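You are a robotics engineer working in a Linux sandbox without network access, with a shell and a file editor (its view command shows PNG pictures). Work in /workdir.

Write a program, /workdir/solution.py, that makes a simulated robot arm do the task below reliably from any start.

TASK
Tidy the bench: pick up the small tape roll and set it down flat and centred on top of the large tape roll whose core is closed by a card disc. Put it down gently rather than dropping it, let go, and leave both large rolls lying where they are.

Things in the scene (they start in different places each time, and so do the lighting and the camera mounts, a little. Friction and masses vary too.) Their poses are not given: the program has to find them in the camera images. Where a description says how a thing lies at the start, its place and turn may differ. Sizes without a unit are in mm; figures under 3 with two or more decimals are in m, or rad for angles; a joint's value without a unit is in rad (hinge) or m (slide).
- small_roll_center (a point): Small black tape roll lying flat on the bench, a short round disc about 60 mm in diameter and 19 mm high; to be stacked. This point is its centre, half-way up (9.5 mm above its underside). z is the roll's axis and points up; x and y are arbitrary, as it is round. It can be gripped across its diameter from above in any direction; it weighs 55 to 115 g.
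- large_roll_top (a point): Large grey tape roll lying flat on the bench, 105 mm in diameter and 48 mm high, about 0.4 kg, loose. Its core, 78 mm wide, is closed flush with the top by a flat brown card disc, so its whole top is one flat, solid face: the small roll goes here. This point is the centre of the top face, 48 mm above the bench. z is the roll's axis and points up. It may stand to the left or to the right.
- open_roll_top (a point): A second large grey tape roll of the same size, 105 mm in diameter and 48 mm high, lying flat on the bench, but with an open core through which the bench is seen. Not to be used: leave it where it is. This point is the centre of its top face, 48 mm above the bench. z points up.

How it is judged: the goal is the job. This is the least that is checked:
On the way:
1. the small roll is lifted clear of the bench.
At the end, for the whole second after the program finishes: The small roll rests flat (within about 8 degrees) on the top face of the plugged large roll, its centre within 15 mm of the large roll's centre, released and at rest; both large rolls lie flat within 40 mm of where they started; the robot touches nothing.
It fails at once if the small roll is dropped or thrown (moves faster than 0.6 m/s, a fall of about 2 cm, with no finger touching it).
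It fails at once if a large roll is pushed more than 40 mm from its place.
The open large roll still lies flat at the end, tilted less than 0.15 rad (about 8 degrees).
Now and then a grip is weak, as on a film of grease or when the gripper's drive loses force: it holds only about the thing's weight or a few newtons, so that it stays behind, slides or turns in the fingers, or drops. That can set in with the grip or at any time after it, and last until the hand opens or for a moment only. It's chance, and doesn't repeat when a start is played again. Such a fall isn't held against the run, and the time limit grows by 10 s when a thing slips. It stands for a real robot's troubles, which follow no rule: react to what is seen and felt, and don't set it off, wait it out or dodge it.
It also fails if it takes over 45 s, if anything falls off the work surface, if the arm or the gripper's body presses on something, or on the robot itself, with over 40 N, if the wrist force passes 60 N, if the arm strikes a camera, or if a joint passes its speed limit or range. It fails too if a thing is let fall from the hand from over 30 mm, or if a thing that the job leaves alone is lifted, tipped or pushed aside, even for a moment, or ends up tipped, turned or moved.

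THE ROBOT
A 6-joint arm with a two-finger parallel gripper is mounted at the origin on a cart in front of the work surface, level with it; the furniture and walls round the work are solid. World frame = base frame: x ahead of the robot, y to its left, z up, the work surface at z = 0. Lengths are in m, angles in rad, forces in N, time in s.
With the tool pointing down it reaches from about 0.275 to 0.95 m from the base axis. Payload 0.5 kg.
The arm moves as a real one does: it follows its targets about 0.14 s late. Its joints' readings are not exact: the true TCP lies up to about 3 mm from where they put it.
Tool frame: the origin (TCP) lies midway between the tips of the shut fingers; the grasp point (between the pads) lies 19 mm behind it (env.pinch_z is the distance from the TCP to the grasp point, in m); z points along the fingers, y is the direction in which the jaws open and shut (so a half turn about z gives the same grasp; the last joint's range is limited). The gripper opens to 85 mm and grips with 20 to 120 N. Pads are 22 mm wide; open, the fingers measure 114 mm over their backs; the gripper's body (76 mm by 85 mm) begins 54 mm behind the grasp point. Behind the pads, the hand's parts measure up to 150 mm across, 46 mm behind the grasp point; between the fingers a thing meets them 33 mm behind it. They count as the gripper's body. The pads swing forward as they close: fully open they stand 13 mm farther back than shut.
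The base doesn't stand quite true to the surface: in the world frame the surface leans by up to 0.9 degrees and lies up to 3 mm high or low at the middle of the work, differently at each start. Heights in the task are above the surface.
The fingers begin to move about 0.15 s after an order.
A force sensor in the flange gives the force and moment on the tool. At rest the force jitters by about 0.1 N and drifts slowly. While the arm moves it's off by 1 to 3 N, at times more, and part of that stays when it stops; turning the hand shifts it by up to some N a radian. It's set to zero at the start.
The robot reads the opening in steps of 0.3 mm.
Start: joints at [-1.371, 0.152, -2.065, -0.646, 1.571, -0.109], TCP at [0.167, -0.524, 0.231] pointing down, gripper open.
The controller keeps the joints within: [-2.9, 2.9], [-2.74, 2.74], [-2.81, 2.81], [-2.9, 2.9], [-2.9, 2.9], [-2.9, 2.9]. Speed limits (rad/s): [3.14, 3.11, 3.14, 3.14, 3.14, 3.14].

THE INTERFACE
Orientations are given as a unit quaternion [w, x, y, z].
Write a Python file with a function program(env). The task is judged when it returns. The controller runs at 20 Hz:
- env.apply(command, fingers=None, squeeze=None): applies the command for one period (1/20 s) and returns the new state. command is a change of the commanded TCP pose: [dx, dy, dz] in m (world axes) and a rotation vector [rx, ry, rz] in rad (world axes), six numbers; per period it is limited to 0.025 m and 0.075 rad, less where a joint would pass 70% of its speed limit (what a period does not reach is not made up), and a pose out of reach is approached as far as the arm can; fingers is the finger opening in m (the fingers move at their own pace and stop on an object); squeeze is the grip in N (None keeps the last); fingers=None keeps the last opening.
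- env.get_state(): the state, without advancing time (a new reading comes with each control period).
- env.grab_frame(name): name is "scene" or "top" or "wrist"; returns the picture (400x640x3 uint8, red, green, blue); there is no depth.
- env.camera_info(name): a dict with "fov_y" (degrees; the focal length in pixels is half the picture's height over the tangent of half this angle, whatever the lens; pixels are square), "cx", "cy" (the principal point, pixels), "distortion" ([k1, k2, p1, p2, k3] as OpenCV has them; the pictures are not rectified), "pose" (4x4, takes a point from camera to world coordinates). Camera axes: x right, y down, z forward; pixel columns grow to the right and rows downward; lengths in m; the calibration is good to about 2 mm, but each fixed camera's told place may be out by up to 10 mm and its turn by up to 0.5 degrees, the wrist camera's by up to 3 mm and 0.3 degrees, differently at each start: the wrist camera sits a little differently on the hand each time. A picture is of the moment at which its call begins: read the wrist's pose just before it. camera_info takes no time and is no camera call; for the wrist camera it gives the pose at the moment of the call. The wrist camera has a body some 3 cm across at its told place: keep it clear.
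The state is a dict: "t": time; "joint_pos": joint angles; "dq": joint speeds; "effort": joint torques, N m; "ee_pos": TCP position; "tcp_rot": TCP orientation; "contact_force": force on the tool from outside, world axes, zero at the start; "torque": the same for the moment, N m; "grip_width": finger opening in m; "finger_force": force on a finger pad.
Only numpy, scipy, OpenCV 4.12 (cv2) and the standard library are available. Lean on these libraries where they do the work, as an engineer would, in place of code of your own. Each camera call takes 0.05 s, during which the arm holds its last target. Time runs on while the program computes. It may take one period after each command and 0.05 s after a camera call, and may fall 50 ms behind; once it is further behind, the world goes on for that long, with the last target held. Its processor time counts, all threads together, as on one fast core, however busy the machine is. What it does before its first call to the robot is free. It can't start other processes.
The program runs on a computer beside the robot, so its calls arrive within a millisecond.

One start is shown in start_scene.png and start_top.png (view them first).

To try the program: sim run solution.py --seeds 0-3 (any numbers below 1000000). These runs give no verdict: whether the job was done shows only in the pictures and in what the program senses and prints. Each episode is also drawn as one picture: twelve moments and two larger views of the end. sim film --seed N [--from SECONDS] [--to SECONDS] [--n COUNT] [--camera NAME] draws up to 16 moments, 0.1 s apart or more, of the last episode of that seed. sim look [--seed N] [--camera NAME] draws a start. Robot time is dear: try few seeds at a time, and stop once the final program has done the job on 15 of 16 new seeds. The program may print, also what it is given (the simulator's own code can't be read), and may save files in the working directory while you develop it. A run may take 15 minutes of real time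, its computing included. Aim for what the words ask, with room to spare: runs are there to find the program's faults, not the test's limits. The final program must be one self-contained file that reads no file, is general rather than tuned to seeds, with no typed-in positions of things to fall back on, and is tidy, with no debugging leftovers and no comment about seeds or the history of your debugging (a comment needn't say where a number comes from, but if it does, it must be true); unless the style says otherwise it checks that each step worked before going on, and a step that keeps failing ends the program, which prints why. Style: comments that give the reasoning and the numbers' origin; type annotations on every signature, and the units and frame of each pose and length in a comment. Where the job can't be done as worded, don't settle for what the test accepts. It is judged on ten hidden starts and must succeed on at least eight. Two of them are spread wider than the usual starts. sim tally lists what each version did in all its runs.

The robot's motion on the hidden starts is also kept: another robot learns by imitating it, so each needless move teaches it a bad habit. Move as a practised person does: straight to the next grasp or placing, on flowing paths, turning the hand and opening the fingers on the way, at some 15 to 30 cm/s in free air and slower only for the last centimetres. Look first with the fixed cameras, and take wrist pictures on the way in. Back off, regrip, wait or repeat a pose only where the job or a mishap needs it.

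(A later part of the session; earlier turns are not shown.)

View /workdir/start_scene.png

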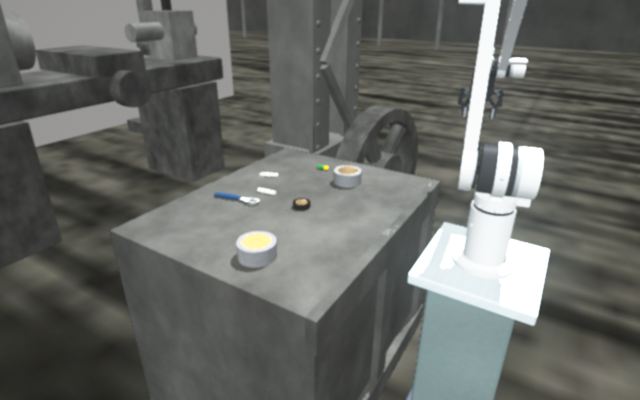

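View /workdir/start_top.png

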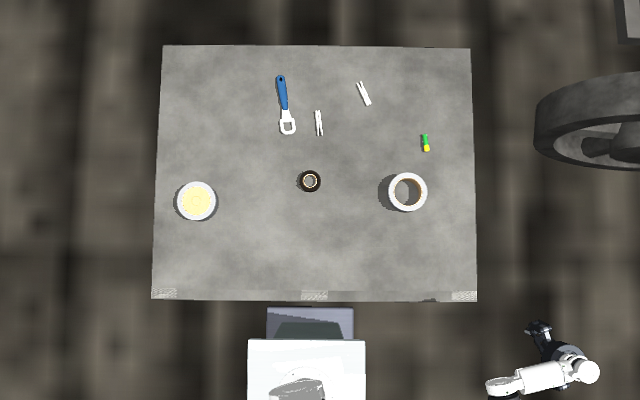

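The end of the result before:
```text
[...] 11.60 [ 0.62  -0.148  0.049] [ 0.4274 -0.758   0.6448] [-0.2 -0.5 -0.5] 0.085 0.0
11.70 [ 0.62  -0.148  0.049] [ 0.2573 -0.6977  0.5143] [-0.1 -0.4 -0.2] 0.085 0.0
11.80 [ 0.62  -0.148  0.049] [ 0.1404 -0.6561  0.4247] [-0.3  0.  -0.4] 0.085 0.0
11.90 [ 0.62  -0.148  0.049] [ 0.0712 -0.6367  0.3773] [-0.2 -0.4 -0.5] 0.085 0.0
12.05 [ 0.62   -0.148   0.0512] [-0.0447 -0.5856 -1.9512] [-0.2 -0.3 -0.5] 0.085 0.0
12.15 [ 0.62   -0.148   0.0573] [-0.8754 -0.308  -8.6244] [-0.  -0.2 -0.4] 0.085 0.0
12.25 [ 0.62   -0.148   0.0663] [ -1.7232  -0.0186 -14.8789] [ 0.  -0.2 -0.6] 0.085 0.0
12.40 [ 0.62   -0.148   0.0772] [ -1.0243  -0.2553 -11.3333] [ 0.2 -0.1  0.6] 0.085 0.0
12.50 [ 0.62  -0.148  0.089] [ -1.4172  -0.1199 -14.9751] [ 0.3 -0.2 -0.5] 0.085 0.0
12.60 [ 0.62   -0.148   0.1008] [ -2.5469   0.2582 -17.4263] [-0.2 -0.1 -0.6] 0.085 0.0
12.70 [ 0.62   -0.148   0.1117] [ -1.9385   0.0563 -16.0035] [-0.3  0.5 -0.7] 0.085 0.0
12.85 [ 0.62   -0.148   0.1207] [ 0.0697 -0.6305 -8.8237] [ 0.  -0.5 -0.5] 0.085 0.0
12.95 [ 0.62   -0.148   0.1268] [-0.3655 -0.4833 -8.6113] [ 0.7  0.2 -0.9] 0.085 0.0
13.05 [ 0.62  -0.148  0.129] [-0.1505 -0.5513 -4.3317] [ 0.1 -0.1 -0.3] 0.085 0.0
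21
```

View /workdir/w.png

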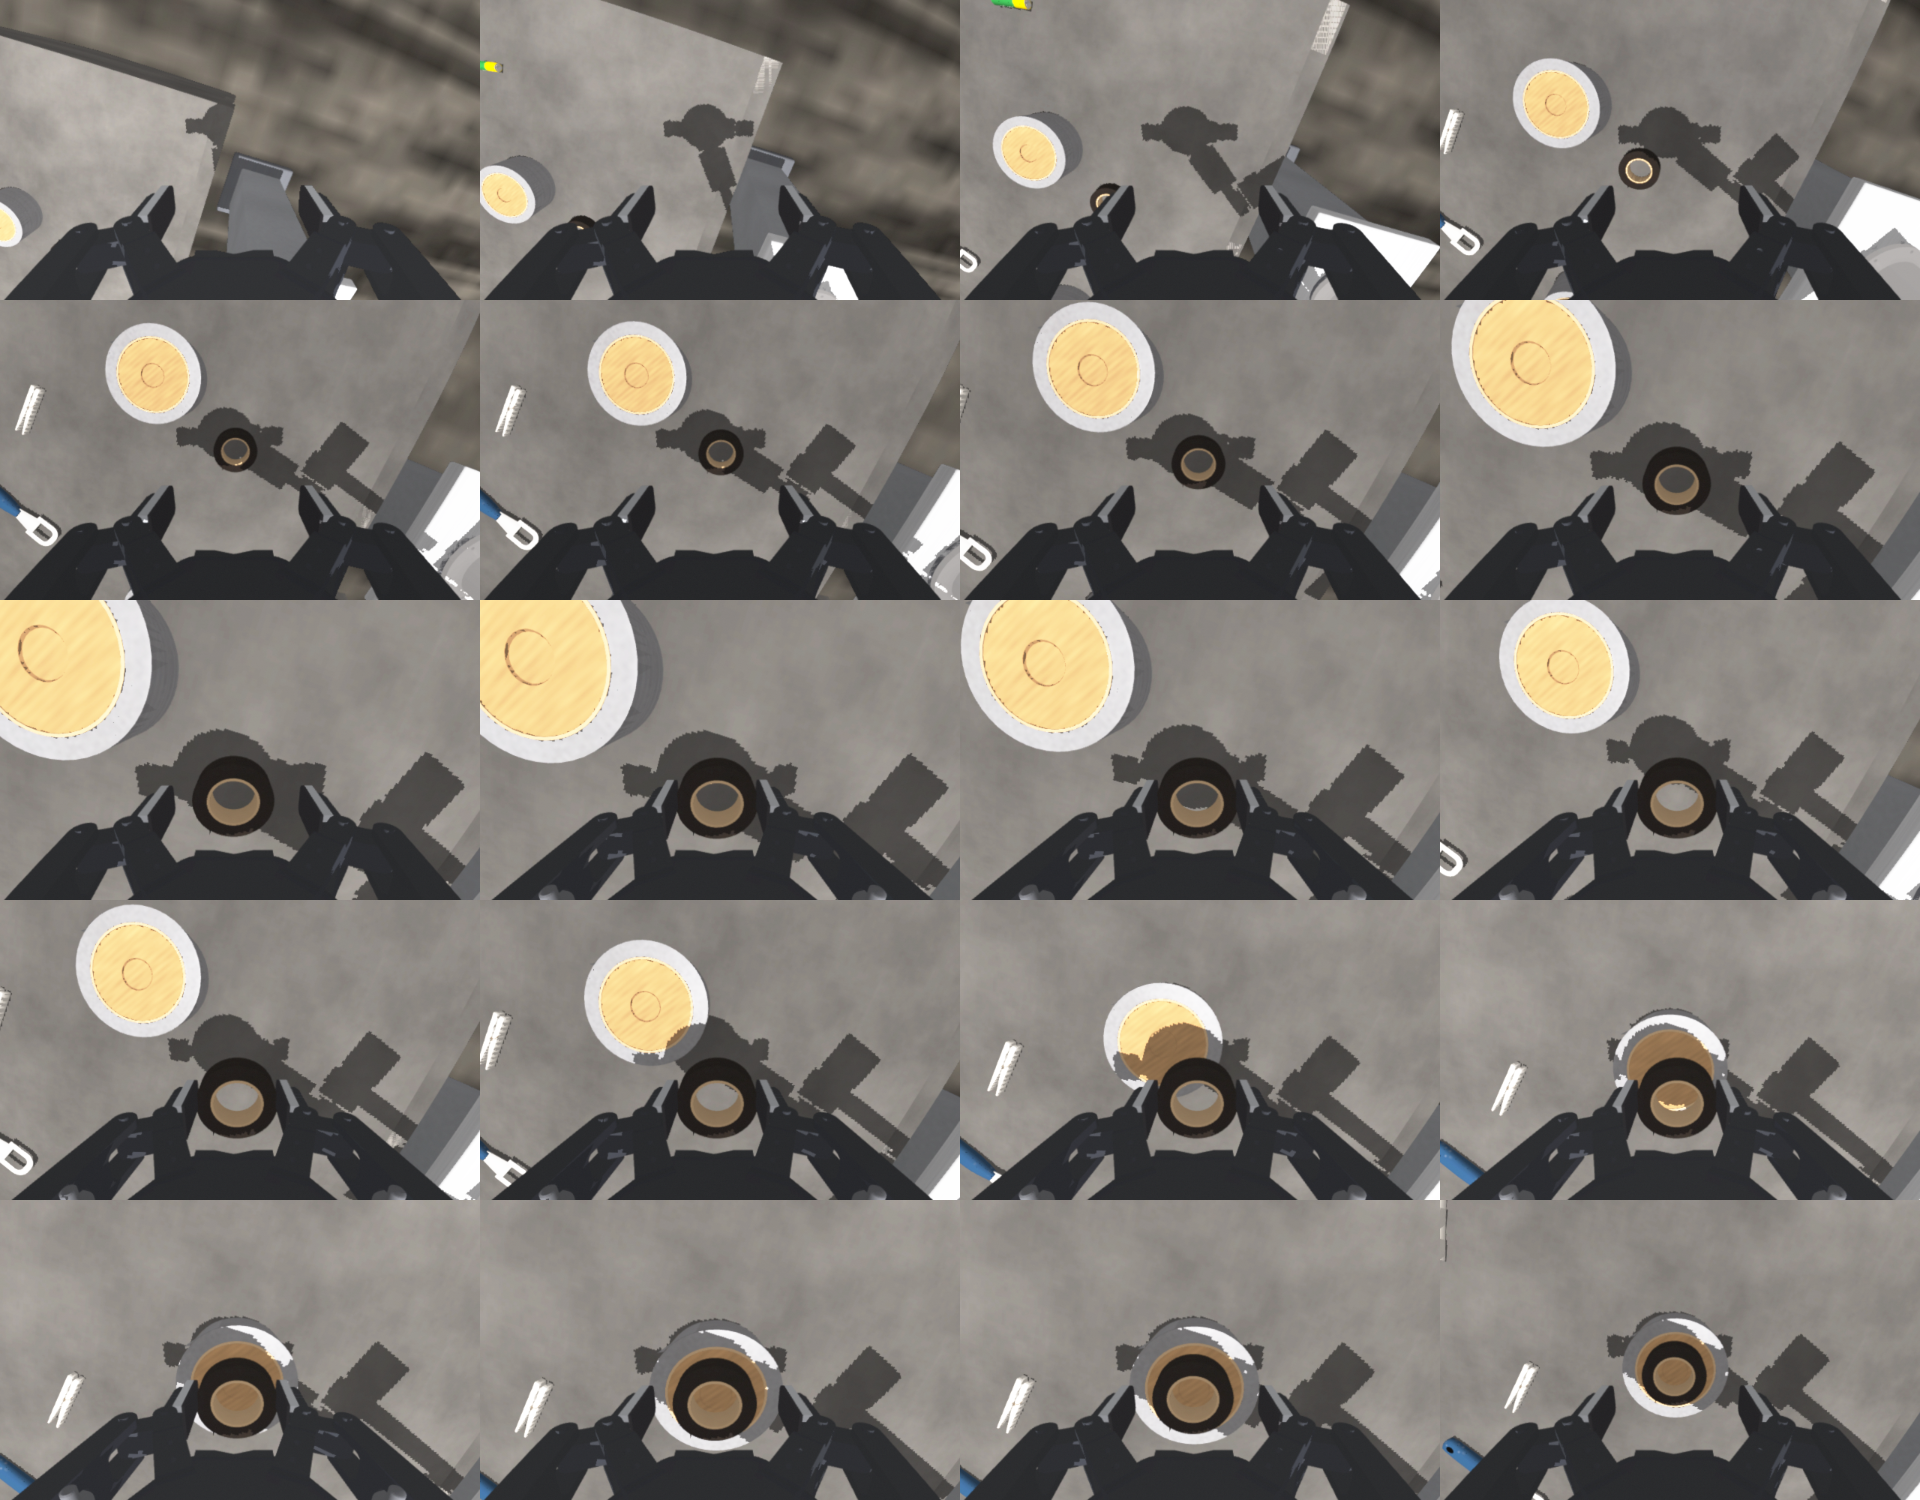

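```bash
cd /workdir; cat > solution.py <<'E'
"""Stack the small tape roll on the large roll whose core is closed by a card disc.

The top camera finds the three rolls to within some 2 cm. Wrist pictures taken on the way
refine that: each fits a circle of known radius (the small roll's card core, the large roll's
card disc), which gives its centre in three dimensions. The roll is set down by feel, the
result is checked in a last picture, and a roll that slips is found and picked up again.

Lengths are in m, angles in rad, forces in N, times in s. Positions are in the world (base)
frame unless a comment says otherwise. The hand always points down; its yaw is the heading of
the tool's x axis (the camera's side), and the jaws close at right angles to that.
"""
from __future__ import annotations

from dataclasses import dataclass
from typing import Any, Callable

import cv2
import numpy as np
from scipy.spatial.transform import Rotation

Array = np.ndarray
UP = np.array([0.0, 0.0, 1.0])

# The rolls (m), from the task's description.
SMALL_RADIUS, SMALL_HEIGHT = 0.030, 0.019
LARGE_RADIUS, LARGE_HEIGHT = 0.0525, 0.048
# Radii of the two card edges (m), measured in wrist pictures.
CORE_RADIUS = 0.0180
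DISC_RADIUS = 0.0390

# The part of the plane that is searched: the arm's reach ahead of the cart (world xy, m).
SEARCH_CENTRE, SEARCH_HALF = np.array([0.60, 0.0]), np.array([0.35, 0.50])

PERIOD = 0.05            # s, one control period, and also one camera call
MAX_STEP = 0.025         # m, the controller's limit per period
MAX_TURN = 0.075         # rad, the same for turning
CRUISE = 0.27            # m/s in free air
ACCELERATION = 0.7       # m/s^2, along the path and round its bends
TOUCH_SPEED = 0.025      # m/s; the arm lags 0.14 s and gives 4 N/mm, so this presses about 10 N
TOUCH_FORCE = 3.5        # N, above the 1 to 3 N that the sensor errs by in motion
BUMP_FORCE = 20.0        # N, half of what the hand may press with: stop on meeting this
OPEN = 0.085             # m, leaves 12 mm on either side of the roll
SQUEEZE = 40.0           # N, ample for a roll of 1.1 N
HELD_WIDTH = (0.048, 0.066)  # m, openings that mean the roll is gripped across its diameter
# On the roll the fingertips stand about 5 mm behind the TCP. With the TCP this far below the
# roll's top they clear what it lies on by 6 mm and the pads cover the upper 13 mm.
GRASP_DEPTH = 0.018
CARRY_GAP = 0.035        # m over the large rolls: clears them even if the roll slides or turns
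CENTRED = 0.009          # m, accepted offset: the 15 mm allowed, less room for measuring error
ATTEMPTS = 4


class Failure(Exception):
    """A step could not be done; the message says why."""


# ---------------------------------------------------------------------------- seeing

@dataclass
class View:
    """A picture with the calibration that held when it was taken."""

    image: Array
    info: dict[str, Any]

    @property
    def eye(self) -> Array:
        """The camera's place (world, m)."""
        return self.info["pose"][:3, 3]

    def plan(self, centre: Array, half: Array | float, cell: float) -> tuple[Array, Array]:
        """Resample the picture on the level plane through centre (world, m), half (m) each way.

        Returns the plan (float RGB, black where unseen; columns along x, rows along y, cell m
        apart) and the world xy (m) of its first pixel. Level circles stay circles in it.
        """
        cells = np.round(np.broadcast_to(half, 2) / cell).astype(int)
        origin = centre[:2] - cells * cell
        to_world = np.column_stack([[cell, 0, 0], [0, cell, 0], np.r_[origin, centre[2]] - self.eye])
        to_camera = self.info["pose"][:3, :3].T @ to_world
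        focal = self.image.shape[0] / 2 / np.tan(np.radians(self.info["fov_y"]) / 2)
        lens = np.array([[focal, 0, self.info["cx"]], [0, focal, self.info["cy"]], [0, 0, 1]])
        maps = cv2.initUndistortRectifyMap(
            lens, np.asarray(self.info["distortion"], float), np.linalg.inv(to_camera), np.eye(3),
            tuple(int(n) for n in 2 * cells + 1), cv2.CV_32FC1)
        return cv2.remap(self.image, *maps, cv2.INTER_LINEAR).astype(np.float32), origin


def ring_mean(values: Array, inner: float, outer: float, cell: float) -> Array:
    """The mean of a plan's values between two radii (m) round each pixel (cell m wide)."""
    n = int(outer / cell)
    radius = np.hypot(*np.mgrid[-n:n + 1, -n:n + 1]) * cell
    kernel = ((radius >= inner) & (radius <= outer)).astype(np.float32)
    return cv2.filter2D(values, -1, kernel / kernel.sum())


def brownness(rgb: Array) -> Array:
    """Red over blue as a share of brightness: near 0 for grey, above 0.1 for card, lit or not."""
    return (rgb[..., 0] - rgb[..., 2]) / (rgb[..., 0] + rgb[..., 2] + 30.0)


def spot_small(view: View, near: Array, half: Array | float) -> Array | None:
    """The small roll's top centre (world, m) within half (m) of near and at its height, or None.

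    It is a dark ring with something lighter both inside and outside. Comparing logarithms
    makes that hold in the arm's shadow too.
    """
    cell, rim = 0.002, 0.042
    plan, origin = view.plan(near, half + rim, cell)
    light = np.log(cv2.transform(plan, np.full((1, 3), 1 / 3)) + 10.0)
    inside, outside = ring_mean(light, 0.0, 0.016, cell), ring_mean(light, 0.035, rim, cell)
    contrast = np.minimum(inside, outside) - ring_mean(light, 0.021, 0.028, cell)
    n = int(rim / cell)
    _, best, _, at = cv2.minMaxLoc(contrast[n:-n, n:-n])
    return np.r_[origin + (np.array(at) + n) * cell, near[2]] if best > 0.3 else None


def spot_large(view: View) -> tuple[Array, Array]:
    """The top centres (world, m) of the plugged and of the open large roll, from above."""
    cell = 0.002
    plan, origin = view.plan(np.r_[SEARCH_CENTRE, LARGE_HEIGHT], SEARCH_HALF, cell)
    # Both have a pale rim. Blue tells it from the bench outside and from the card inside.
    blue = np.ascontiguousarray(plan[..., 2])
    inside, outside = ring_mean(blue, 0.0, 0.035, cell), ring_mean(blue, 0.057, 0.066, cell)
    contrast = 2 * ring_mean(blue, 0.042, 0.050, cell) - inside - outside
    # The middle of the plugged one is card; that of the open one is bench, like its surround.
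    brown = brownness(plan)
    card = ring_mean(brown, 0.0, 0.022, cell) - ring_mean(brown, 0.042, 0.066, cell)
    rolls = []
    for _ in range(2):
        _, best, _, at = cv2.minMaxLoc(contrast)
        if best < 60:
            raise Failure("the top camera does not show two large rolls")
        rolls.append((card[at[1], at[0]], np.r_[origin + np.array(at) * cell, LARGE_HEIGHT]))
        cv2.circle(contrast, at, int(1.8 * LARGE_RADIUS / cell), 0.0, -1)
    (_, open_roll), (plug_colour, plugged) = sorted(rolls, key=lambda roll: roll[0])
    if plug_colour < 0.03:
        raise Failure("neither large roll shows a card disc")
    return plugged, open_roll


def spot_clutter(view: View, small: Array) -> Array:
    """Points (world xy, m) that are much paler or more coloured than the bench round them.

    The small roll, whose top centre is small (world, m), is left out.
    """
    cell = 0.004
    plan, origin = view.plan(np.r_[SEARCH_CENTRE, 0.0], SEARCH_HALF, cell)
    excess = plan - cv2.medianBlur(plan.astype(np.uint8), 41)
    rows, columns = np.nonzero((excess.max(2) > 45) | (np.ptp(excess, axis=2) > 45))
    points = origin + np.column_stack([columns, rows]) * cell
    return points[np.linalg.norm(points - small[:2], axis=1) > SMALL_RADIUS + 0.005]


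def fit_circle(points: Array, radius: float, tolerance: float) -> tuple[Array, float, int]:
    """RANSAC for a circle within a quarter of radius (m) through points (xy, m).

    Returns its centre (m, in the points' frame), its radius and how many points lie within
    tolerance (m) of it.
    """
    rows, squares = np.column_stack([2 * points, np.ones(len(points))]), (points ** 2).sum(1)
    triples = np.random.default_rng(0).integers(len(points), size=(150, 3))
    trials = (np.linalg.pinv(rows[triples]) @ squares[triples, None])[..., 0]
    radii = np.sqrt(np.abs(trials[:, 2] + (trials[:, :2] ** 2).sum(1)))
    misses = np.abs(np.linalg.norm(points - trials[:, None, :2], axis=2) - radii[:, None])
    agree = (misses < tolerance) & (np.abs(radii / radius - 1) < 0.25)[:, None]
    inliers = agree[agree.sum(1).argmax()]
    x, y, c = np.linalg.lstsq(rows[inliers], squares[inliers], rcond=None)[0]
    return np.array([x, y]), float(np.sqrt(abs(c + x * x + y * y))), int(inliers.sum())


def measure_circle(view: View, guess: Array, radius: float, slack: float,
                   signal: Callable[[Array], Array], drop: float, share: float) -> Array | None:
    """The centre (world, m) of a level circle of known radius (m) near guess, or None.

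    Along rays out of guess (world, m), the edge is where signal(RGB) falls most, by at least
    drop, within slack (m) of the radius. That share of the rays must agree on one circle.
    """
    cell, rays, span = 0.0005, 90, 3
    plan, _ = view.plan(guess, radius + slack, cell)
    n = len(plan) // 2
    polar = cv2.warpPolar(plan, (n, rays), (n, n), n, cv2.INTER_LINEAR | cv2.WARP_FILL_OUTLIERS)
    values = signal(polar)
    fall = np.nan_to_num(values[:, :-2 * span] - values[:, 2 * span:])
    fall[:, :int((radius - slack) / cell)] = 0.0
    peak = fall.max(1, keepdims=True)
    seen = peak[:, 0] > drop
    if seen.sum() < share * rays:
        return None
    # The centroid of the peak places the edge to a fraction of a pixel.
    steps = np.arange(fall.shape[1])
    around = np.abs(steps - fall.argmax(1)[:, None]) <= 2 * span
    weight = (np.maximum(fall - peak / 2, 0.0) * around)[seen]
    reach = ((weight @ steps) / weight.sum(1) + span) * cell
    angle = np.flatnonzero(seen) * 2 * np.pi / rays
    edge = reach[:, None] * np.column_stack([np.cos(angle), np.sin(angle)])
    offset, apparent, agreeing = fit_circle(edge, radius, 0.0008)
    if agreeing < share * rays:
        return None
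    # A circle that looks too large on the guessed plane is that much nearer to the camera.
    return view.eye + (guess + np.r_[offset, 0.0] - view.eye) * radius / apparent


def measure_small(view: View, near: Array, half: float) -> Array | None:
    """The small roll's top centre (world, m) in a wrist picture, within half (m) of near.

    None if it is not there or not lying about flat: then its core is no circle in the plan.
    """
    guess = spot_small(view, near, half)
    if guess is None:
        return None
    # Red is capped so that the edge lies alike on sunlit and on shaded card.
    return measure_circle(view, guess, CORE_RADIUS, 0.009,
                          lambda rgb: np.minimum(rgb[..., 0], 110.0), 25.0, 0.7)


def measure_disc(view: View, near: Array) -> Array | None:
    """The card disc's centre (world, m) in a wrist picture, within some 12 mm of near."""
    def card(rgb: Array) -> Array:
        # The cap hides shadow edges on the card. Dark pixels are the hand or the held roll.
        return np.where(rgb[..., 0] > 58, np.minimum(brownness(rgb), 0.2), np.nan)

    return measure_circle(view, near, DISC_RADIUS, 0.015, card, 0.05, 0.4)


# ---------------------------------------------------------------------------- moving

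def rounded_path(corners: list[Array], blends: list[float]) -> Array:
    """Points (world, m) along a polyline, its inner corners cut from blends (m) before them."""
    pieces = [corners[0][None]]
    u = np.linspace(0.0, 1.0, 25)[:, None]
    for before, corner, after, blend in zip(corners, corners[1:], corners[2:], blends):
        # A bend takes no more than what is left of the leg behind and half of a shared one ahead.
        ahead = after if after is corners[-1] else (corner + after) / 2
        entry, leave = (corner + (end - corner) * min(1.0, blend / (np.linalg.norm(end - corner) + 1e-9))
                        for end in (pieces[-1][-1], ahead))
        pieces.append((1 - u) ** 2 * entry + 2 * u * (1 - u) * corner + u ** 2 * leave)
    return np.vstack(pieces + [corners[-1][None]])


def timed_path(path: Array, end_speed: float) -> tuple[Array, Array]:
    """Even points (world, m) on a path and their times (s), from rest to end_speed (m/s)."""
    along = np.r_[0.0, np.cumsum(np.linalg.norm(np.diff(path, axis=0), axis=1) + 1e-9)]
    s, ds = np.linspace(0.0, along[-1], max(int(along[-1] / 0.003), 5), retstep=True)
    points = np.column_stack([np.interp(s, along, axis) for axis in path.T])
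    bend = np.linalg.norm(np.gradient(np.gradient(points, ds, axis=0), ds, axis=0), axis=1)
    limit = np.minimum(CRUISE ** 2, ACCELERATION / (bend + 1e-9))
    limit[0], limit[-1] = 0.0, end_speed ** 2
    # The square of the speed may differ from any limit by no more than acceleration allows.
    speed = np.sqrt((limit + 2 * ACCELERATION * np.abs(s[:, None] - s)).min(1))
    return points, np.r_[0.0, np.cumsum(2 * ds / (speed[1:] + speed[:-1]))]


class Arm:
    """The robot, with a record of the pose it was last told to take."""

    def __init__(self, env: Any) -> None:
        self.env = env
        self.state = env.get_state()
        self.target = np.array(self.state["ee_pos"], float)  # commanded TCP (world, m)
        x_axis = Rotation.from_quat(np.roll(self.state["tcp_rot"], -1)).as_matrix()[:, 0]
        self.yaw = float(np.arctan2(x_axis[1], x_axis[0]))   # commanded yaw (world, rad)

    @property
    def tcp(self) -> Array:
        """The TCP as last read (world, m)."""
        return np.array(self.state["ee_pos"], float)

    @property
    def push(self) -> float:
        """The upward force on the hand (N)."""
        return float(self.state["contact_force"][2])

    @property
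    def holding(self) -> bool:
        """Whether the fingers stand on something of the roll's width."""
        return HELD_WIDTH[0] < self.state["grip_width"] < HELD_WIDTH[1]

    def look(self, camera: str) -> View:
        """Take a picture. The state read with it is of the same moment."""
        self.state = self.env.get_state()
        info = self.env.camera_info(camera)
        return View(self.env.grab_frame(camera), info)

    def step(self, position: Array, yaw: float | None = None, fingers: float | None = None) -> None:
        """For one period, head for a position (world, m), a yaw (rad) and an opening (m)."""
        move = position - self.target
        move *= min(1.0, MAX_STEP / (np.linalg.norm(move) + 1e-12))
        turn = 0.0 if yaw is None else float(np.clip(yaw - self.yaw, -MAX_TURN, MAX_TURN))
        self.state = self.env.apply(np.r_[move, 0.0, 0.0, turn], fingers, SQUEEZE)
        self.target, self.yaw = self.target + move, self.yaw + turn

    def hold(self, done: Callable[[], bool], timeout: float, fingers: float | None = None) -> bool:
        """Keep the pose, with an opening (m), until done() or timeout (s). Whether it was done."""
        for _ in range(round(timeout / PERIOD)):
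            self.step(self.target, fingers=fingers)
            if done():
                return True
        return False

    def glide(self, corners: list[Array], blends: list[float], *, yaw: float | None = None,
              fingers: float | None = None, end_speed: float = 0.0,
              wants_picture: Callable[[], bool] = lambda: False,
              steer: Callable[[View], Array] | None = None,
              stop: Callable[[], bool] = lambda: False) -> bool:
        """Move smoothly by corners (world, m), cut by blends (m), ending at end_speed (m/s).

        The hand turns to yaw (rad) and opens to fingers (m) on the way. While wants_picture(),
        steer() gets a wrist picture every 0.25 s and returns where the path should end
        (world, m). Returns False if stop() or a bump cut the move short.
        """
        points, times = timed_path(rounded_path([self.target] + corners, blends), end_speed)
        yaw_from, turn = self.yaw, 0.0 if yaw is None else yaw - self.yaw
        # The turn is over by 70% of the way; its peak rate, 1.5 times the mean, stays below 1 rad/s.
        times *= max(1.0, 1.5 * abs(turn) / (0.7 * times[-1]))
        shift, wanted = np.zeros(3), np.zeros(3)
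        clock, last_picture = 0.0, -np.inf
        while clock < times[-1] or np.linalg.norm(wanted - shift) > 0.001:
            picture = clock - last_picture > 0.21 and clock < times[-1] - 0.2 and wants_picture()
            # A picture holds the target for a second period, so aim at the middle of the two.
            aim = clock + (1.5 if picture else 1.0) * PERIOD
            shift += 0.3 * (wanted - shift)
            u = min(1.0, aim / (0.7 * times[-1]))
            self.step(np.array([np.interp(aim, times, axis) for axis in points.T]) + shift,
                      yaw_from + turn * u * u * (3 - 2 * u), fingers)
            if stop() or np.linalg.norm(self.state["contact_force"]) > BUMP_FORCE:
                return False
            if picture:
                wanted, last_picture = steer(self.look("wrist")) - corners[-1], clock
            clock += (2 if picture else 1) * PERIOD
        return True


# ---------------------------------------------------------------------------- the job

class Job:
    """What is known of the bench, and the steps of the task."""

    def __init__(self, env: Any) -> None:
        self.arm = Arm(env)
        top = self.arm.look("top")
        small = spot_small(top, np.r_[SEARCH_CENTRE, SMALL_HEIGHT], SEARCH_HALF)
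        if small is None:
            raise Failure("the top camera does not show the small roll")
        # Top centres of the three rolls (world, m), and the clutter (world xy, m).
        self.small = small
        self.plugged, self.open_roll = spot_large(top)
        self.clutter = spot_clutter(top, small)
        self.aligned = False  # whether the top camera's error has been taken out of these
        self.held = -GRASP_DEPTH * UP  # the gripped roll's top centre less the TCP (world, m)

    def grasp_yaw(self) -> float:
        """The yaw (rad) nearest to the present one that keeps the fingers clear of everything."""
        yaws = self.arm.yaw + np.radians(np.arange(-180, 181, 5))
        # The last joint is near zero when the yaw is the hand's bearing, and ends at 2.9 rad.
        for place in (self.small, self.plugged):
            yaws = yaws[np.abs(yaws - np.arctan2(place[1], place[0])) < 2.4]
        things = np.vstack([self.plugged[:2], self.open_roll[:2], self.clutter]) - self.small[:2]
        radii = np.r_[LARGE_RADIUS, LARGE_RADIUS, np.zeros(len(self.clutter))]
        across = np.abs(things @ [np.cos(yaws), np.sin(yaws)])
        along = np.abs(things @ [-np.sin(yaws), np.cos(yaws)])
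        # Up to a large roll's height the open fingers take up about 140 by 40 mm.
        gaps = np.hypot(np.maximum(along - 0.070, 0), np.maximum(across - 0.020, 0)) - radii[:, None]
        # Room counts up to 20 mm; a radian of turning is worth 4 mm of it.
        merit = np.minimum(gaps.min(0), 0.020) - 0.004 * np.abs(yaws - self.arm.yaw)
        return float(yaws[merit.argmax()])

    def note_small(self, seen: Array) -> None:
        """Take in a wrist measurement (world, m) of the small roll's top centre."""
        if not self.aligned:
            # The top camera errs by much the same everywhere, so the rest moves along.
            error = np.r_[(seen - self.small)[:2], 0.0]
            self.plugged, self.open_roll = self.plugged + error, self.open_roll + error
            self.clutter, self.aligned = self.clutter + error[:2], True
        self.small = seen

    def note_disc(self, view: View) -> None:
        """Update the plugged roll's top centre if the wrist picture shows its disc."""
        seen = measure_disc(view, self.plugged)
        # The bench may lie 3 mm off and lean 0.9 degrees: a height far beyond that is a misfit.
        if seen is not None and abs(seen[2] - LARGE_HEIGHT) < 0.015:
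            self.plugged = seen

    def pick(self) -> bool:
        """Go to the small roll, steering by wrist pictures, and grip it. Whether it is gripped."""
        arm, sightings = self.arm, 0

        def steer(view: View) -> Array:
            nonlocal sightings
            seen = measure_small(view, self.small, 0.012 if sightings else 0.035)
            if seen is not None and abs(seen[2] - self.small[2]) < 0.015:
                self.note_small(seen)
                sightings += 1
            return self.small - GRASP_DEPTH * UP

        def near() -> bool:
            return bool(np.linalg.norm((arm.tcp - self.small)[:2]) < 0.15)

        def blind() -> bool:
            return not sightings and arm.target[2] < self.small[2] + 0.045

        # The bend ends 70 mm over the grasp, so the fingers pass the large rolls going straight down.
        grasp = self.small - GRASP_DEPTH * UP
        above = grasp + min(0.15, max(arm.target[2] - grasp[2], 0.08)) * UP
        if not arm.glide([above, grasp], [above[2] - grasp[2] - 0.07], yaw=self.grasp_yaw(),
                         fingers=OPEN, wants_picture=near, steer=steer, stop=blind):
            print("the approach was stopped:", "it met something" if sightings else "no roll in sight")
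            return False
        # The fingers start 0.15 s late, by when the arm has caught up with its target.
        arm.hold(lambda: arm.state["finger_force"] > SQUEEZE / 2
                 or arm.state["grip_width"] < HELD_WIDTH[0], 0.8, fingers=0.0)
        self.held = GRASP_DEPTH * UP
        if not arm.holding:
            print(f"the fingers closed to {1000 * arm.state['grip_width']:.0f} mm, not on the roll")
        return arm.holding

    def carry(self) -> bool:
        """Lift the roll and bring it to just over the disc. Whether it is still in the hand."""
        arm, unseen = self.arm, 0

        def hover() -> Array:
            # A roll that cannot be measured has turned in the fingers and may hang lower.
            gap = 0.025 if unseen > 1 else 0.009
            return self.plugged + (SMALL_HEIGHT + gap) * UP - self.held

        def steer(view: View) -> Array:
            # Roll and disc are measured by one camera, so the error of its mount cancels.
            nonlocal unseen
            seen = measure_small(view, arm.tcp + self.held, 0.012)
            unseen = unseen + 1 if seen is None else 0
            if seen is not None:
                self.held = seen - arm.tcp
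            self.note_disc(view)
            return hover()

        height = self.plugged[2] + CARRY_GAP
        goal = hover()
        corners = [np.r_[arm.target[:2], height], np.r_[goal[:2], height], goal]
        if arm.glide(corners, [0.045, 0.045], end_speed=TOUCH_SPEED, wants_picture=lambda: True,
                     steer=steer, stop=lambda: not arm.holding):
            return True
        if arm.holding:
            raise Failure("the hand met something while carrying the roll")
        print("the roll slipped out of the fingers")
        return False

    def set_down(self) -> None:
        """Lower the roll until it is felt to rest on the disc, and let go."""
        arm = self.arm
        # At this height (world, m) even the fingertips would have met the disc.
        lowest = self.plugged[2] - 0.015
        recent = [arm.push]
        while arm.holding and arm.push - np.median(recent) < TOUCH_FORCE:
            if arm.target[2] < lowest:
                raise Failure("no support was felt where the card disc should be")
            recent = recent[-7:] + [arm.push]
            arm.step(arm.target - TOUCH_SPEED * PERIOD * UP)
        # The target has run ahead of the hand: take that back, so as not to press on.
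        arm.step(np.r_[arm.target[:2], arm.tcp[2]], fingers=OPEN)
        self.small = self.plugged + SMALL_HEIGHT * UP

    def withdraw(self, height: float) -> None:
        """Open the fingers and, once they are off the roll, rise to height (world z, m)."""
        arm = self.arm
        if not arm.hold(lambda: arm.state["grip_width"] > HELD_WIDTH[1], 1.5, fingers=OPEN):
            raise Failure("the fingers do not open")
        if not arm.glide([np.r_[arm.target[:2], height]], []):
            raise Failure("the hand met something while rising")

    def sight_small(self, half: float) -> bool:
        """Look for the roll at rest within half (m) of the hand, on the disc or on the bench."""
        earlier = None
        for _ in range(8):
            view = self.arm.look("wrist")
            levels = (self.plugged[2] + SMALL_HEIGHT, self.plugged[2] - LARGE_HEIGHT + SMALL_HEIGHT)
            found = (measure_small(view, np.r_[self.arm.tcp[:2], z], half) for z in levels)
            seen = next((place for place in found if place is not None), None)
            if seen is not None and earlier is not None and np.linalg.norm(seen - earlier) < 0.003:
                self.note_small(seen)
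                self.note_disc(view)
                return True
            earlier = seen
        return False

    def find_again(self) -> None:
        """Find a roll that was lost: with the wrist camera from above, or else the top camera."""
        arm = self.arm
        # From 0.15 m up, the wrist camera sees well past the fingers on every side.
        self.withdraw(0.15)
        if self.sight_small(0.2):
            return
        # The arm may hide it: swing the hand aside, 0.35 m from the base axis, and look again.
        for swing in (0.0, -0.8):
            if swing:
                bearing = np.arctan2(arm.target[1], arm.target[0]) + swing
                arm.glide([np.array([0.35 * np.cos(bearing), 0.35 * np.sin(bearing), 0.2])], [])
            seen = spot_small(arm.look("top"), np.r_[SEARCH_CENTRE, SMALL_HEIGHT], SEARCH_HALF)
            if seen is not None:
                self.small = seen
                return
        raise Failure("the small roll is not to be seen lying flat anywhere")

    def stacked(self) -> bool:
        """Whether the roll, as last measured, lies centred on the disc."""
        offset = self.small - self.plugged - SMALL_HEIGHT * UP
        return bool(np.linalg.norm(offset[:2]) < CENTRED and abs(offset[2]) < 0.012)

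    def run(self) -> None:
        """Pick, carry, set down and check; after a mishap, go on from where the roll lies."""
        for _ in range(ATTEMPTS):
            if self.pick() and self.carry():
                self.set_down()
                self.withdraw(self.plugged[2] + SMALL_HEIGHT + 0.05)
                if not self.sight_small(0.04):
                    self.find_again()
            else:
                self.find_again()
            if self.stacked():
                offset = np.linalg.norm((self.small - self.plugged)[:2])
                print(f"done: the roll lies {1000 * offset:.1f} mm from the disc's centre")
                return
        raise Failure(f"the roll is not on the disc after {ATTEMPTS} attempts")


def program(env: Any) -> None:
    """Do the task, or print why it could not be done."""
    try:
        Job(env).run()
    except Failure as failure:
        print("gave up:", failure)
E
cat > off.py <<'E'
import pickle,glob,cv2,numpy as np,time,solution as S
cv2.setNumThreads(1)
np.set_printoptions(precision=4,suppress=True,linewidth=200)
for f in sorted(glob.glob('data/s*.pkl')):
    d=pickle.load(open(f,'rb')); v=S.View(d['top'],d['top_info']); t=time.time()
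    s=S.spot_small(v,np.r_[S.SEARCH_CENTRE,.019],S.SEARCH_HALF); l=S.spot_large(v); c=S.spot_clutter(v,s)
    print(s,*l,len(c),np.linalg.norm(c-s[:2],axis=1).min().round(3),round(time.time()-t,3))
log,fr,_,_=pickle.load(open('data/p3759037.pkl','rb'))
for i,(s,inf,im) in enumerate(fr):
    v=S.View(im,inf); t=time.time()
    g=np.array([.506,-.084,.019]) if i<11 else s['ee_pos']+[0,0,.016] if i<19 else np.array([.62,-.148,.067])
    a=S.measure_small(v,g,.03); b=S.measure_disc(v,np.array([.62,-.148,.048]))
    print(i,s['ee_pos'],a,None if a is None else a-s['ee_pos'],b,round(time.time()-t,3))
cv2.imwrite('w.png',cv2.resize(fr[10][2][150:350,220:420,::-1],None,fx=4,fy=4,interpolation=cv2.INTER_NEAREST))
E
python3 off.py
```

View /workdir/w.png

```text
[0.584 0.098 0.019] [ 0.592 -0.17   0.048] [0.574 0.228 0.048] 1398 0.086 0.091
[ 0.464 -0.128  0.019] [ 0.58  -0.24   0.048] [0.626 0.28  0.048] 1711 0.116 0.086
[ 0.436 -0.054  0.019] [0.62  0.226 0.048] [ 0.562 -0.25   0.048] 1373 0.189 0.083
[ 0.546 -0.064  0.019] [0.518 0.142 0.048] [ 0.556 -0.206  0.048] 1687 0.096 0.081
[ 0.506 -0.084  0.019] [ 0.62  -0.148  0.048] [0.548 0.194 0.048] 1705 0.086 0.08
[0.522 0.17  0.019] [0.652 0.164 0.048] [ 0.52  -0.232  0.048] 1704 0.086 0.082
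[0.556 0.    0.019] [ 0.56  -0.186  0.048] [0.55  0.2   0.048] 1675 0.14 0.081
[0.488 0.01  0.019] [ 0.516 -0.176  0.048] [0.574 0.21  0.048] 1678 0.139 0.082
[ 0.48  -0.008  0.019] [0.662 0.176 0.048] [ 0.564 -0.234  0.048] 1666 0.196 0.084
[ 0.44  -0.052  0.019] [0.588 0.236 0.048] [ 0.544 -0.268  0.048] 1657 0.178 0.084
[0.446 0.04  0.019] [ 0.502 -0.272  0.048] [0.594 0.224 0.048] 1664 0.174 0.083
[0.432 0.01  0.019] [ 0.576 -0.282  0.048] [0.586 0.18  0.048] 1471 0.16 0.081
0 [ 0.1812 -0.5063  0.2277] None None None 0.003
1 [ 0.236  -0.4351  0.2131] None None None 0.004
2 [ 0.314  -0.334   0.1924] None None [ 0.617  -0.1432  0.0492] 0.004
3 [ 0.3964 -0.2256  0.1723] None None [ 0.615  -0.1434  0.0495] 0.004
4 [ 0.4633 -0.1343  0.1519] [ 0.5014 -0.0932  0.0493] [ 0.0381  0.0411 -0.1026] [ 0.6154 -0.1423  0.0487] 0.005
5 [ 0.5032 -0.0877  0.1412] [ 0.5053 -0.0844  0.0377] [ 0.0021  0.0033 -0.1035] [ 0.6159 -0.1416  0.0481] 0.005
6 [ 0.5095 -0.0857  0.1321] [ 0.5057 -0.0841  0.0362] [-0.0038  0.0016 -0.0959] [ 0.6159 -0.1416  0.048 ] 0.005
7 [ 0.5072 -0.0849  0.0876] [ 0.5056 -0.0839  0.0314] [-0.0015  0.0009 -0.0561] [ 0.6162 -0.1418  0.047 ] 0.005
8 [ 0.5062 -0.0846  0.0364] [ 0.5056 -0.084   0.0271] [-0.0006  0.0006 -0.0094] [ 0.6163 -0.1421  0.0461] 0.005
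9 [ 0.5041 -0.0838  0.0052] [ 0.5055 -0.0841  0.0247] [ 0.0014 -0.0003  0.0195] [ 0.6164 -0.1428  0.0464] 0.005
10 [ 0.5074 -0.0847  0.0047] [ 0.5059 -0.0846  0.0247] [-0.0014  0.0001  0.0201] [ 0.6165 -0.1427  0.0463] 0.004
11 [ 0.5082 -0.085   0.0276] [ 0.5068 -0.0848  0.0473] [-0.0014  0.0002  0.0197] [ 0.617  -0.142   0.0452] 0.005
12 [ 0.5052 -0.0841  0.076 ] [ 0.5038 -0.0838  0.0956] [-0.0014  0.0003  0.0196] [ 0.6173 -0.1417  0.0447] 0.005
13 [ 0.5135 -0.0867  0.0829] [ 0.512  -0.0863  0.1023] [-0.0015  0.0004  0.0194] [ 0.6171 -0.1416  0.0452] 0.005
14 [ 0.5429 -0.1048  0.0809] [ 0.5415 -0.1045  0.1003] [-0.0014  0.0004  0.0194] [ 0.6167 -0.1416  0.0467] 0.005
15 [ 0.5816 -0.1268  0.0808] [ 0.5802 -0.1266  0.1004] [-0.0014  0.0002  0.0197] [ 0.6167 -0.1415  0.0476] 0.005
16 [ 0.6122 -0.1441  0.0808] [ 0.6109 -0.1438  0.1005] [-0.0014  0.0002  0.0197] [ 0.618  -0.1428  0.047 ] 0.005
17 [ 0.6204 -0.1485  0.0662] [ 0.619  -0.1484  0.0859] [-0.0014  0.0002  0.0198] [ 0.618  -0.1428  0.0467] 0.005
18 [ 0.6201 -0.1486  0.0494] [ 0.6203 -0.1491  0.0727] [ 0.0003 -0.0004  0.0234] [ 0.6181 -0.1434  0.0487] 0.005
19 [ 0.6184 -0.148   0.0554] [ 0.6203 -0.1491  0.0732] [ 0.0019 -0.001   0.0178] [ 0.6181 -0.1434  0.0491] 0.005
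20 [ 0.6181 -0.1479  0.0957] [ 0.6202 -0.149   0.0765] [ 0.0022 -0.0011 -0.0192] [ 0.618  -0.1431  0.0495] 0.005
```

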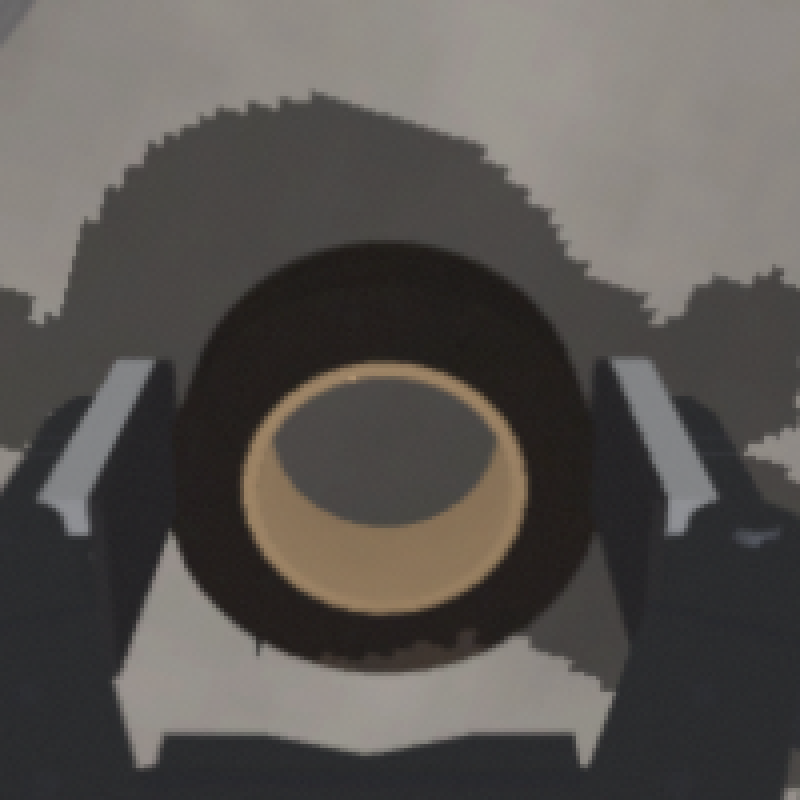

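```bash
cd /workdir; cat > cal.py <<'E'
import pickle,glob,cv2,numpy as np,time,solution as S
np.set_printoptions(precision=4,suppress=True,linewidth=200)
log,fr,_,_=pickle.load(open('data/p3759037.pkl','rb'))
for name,sig,dr in (('cap110',lambda c:np.minimum(c[...,0],110.),25),('raw',lambda c:c[...,0],25),('sq',lambda c:c[...,0]**2/150,20)):
  H=[];k=[]
  for i in range(4,11):
    s,inf,im=fr[i]; v=S.View(im,inf)
    a=S.measure_circle(v,np.array([.506,-.084,.019]),.019,.009,sig,dr,.7)
    print(name,i,v.eye[2].round(3),a)
    if i>4: H.append(v.eye[2]);k.append(v.eye[2]-a[2])
  p=np.polyfit(k,H,1); print('radius',.019*p[0],'z',p[1])
E
python3 cal.py
```

```text
cap110 4 0.294 [ 0.5025 -0.0868  0.0353]
cap110 5 0.284 [ 0.5044 -0.0802  0.0237]
cap110 6 0.275 [ 0.5045 -0.08    0.0228]
cap110 7 0.23 [ 0.5045 -0.0799  0.0204]
cap110 8 0.179 [ 0.5045 -0.0799  0.0187]
cap110 9 0.148 [ 0.5045 -0.0801  0.0179]
cap110 10 0.147 [ 0.5048 -0.0806  0.0179]
radius 0.019803595903722583 z 0.012189433663436243
raw 4 0.294 [ 0.5034 -0.0818  0.0245]
raw 5 0.284 [ 0.5042 -0.0795  0.0209]
raw 6 0.275 [ 0.5043 -0.0794  0.0202]
raw 7 0.23 [ 0.5043 -0.0793  0.0185]
raw 8 0.179 [ 0.5044 -0.0795  0.0174]
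raw 9 0.148 [ 0.5044 -0.0797  0.017 ]
raw 10 0.147 [ 0.5047 -0.0803  0.017 ]
radius 0.019521365300611042 z 0.01323447652038524
sq 4 0.294 [ 0.5035 -0.0808  0.0223]
sq 5 0.284 [ 0.5041 -0.0789  0.0185]
sq 6 0.275 [ 0.5041 -0.0787  0.0178]
sq 7 0.23 [ 0.5042 -0.0789  0.017 ]
sq 8 0.179 [ 0.5043 -0.0792  0.0166]
sq 9 0.148 [ 0.5043 -0.0794  0.0164]
sq 10 0.147 [ 0.5047 -0.08    0.0165]
radius 0.01924962419774456 z 0.014609173512423758
```

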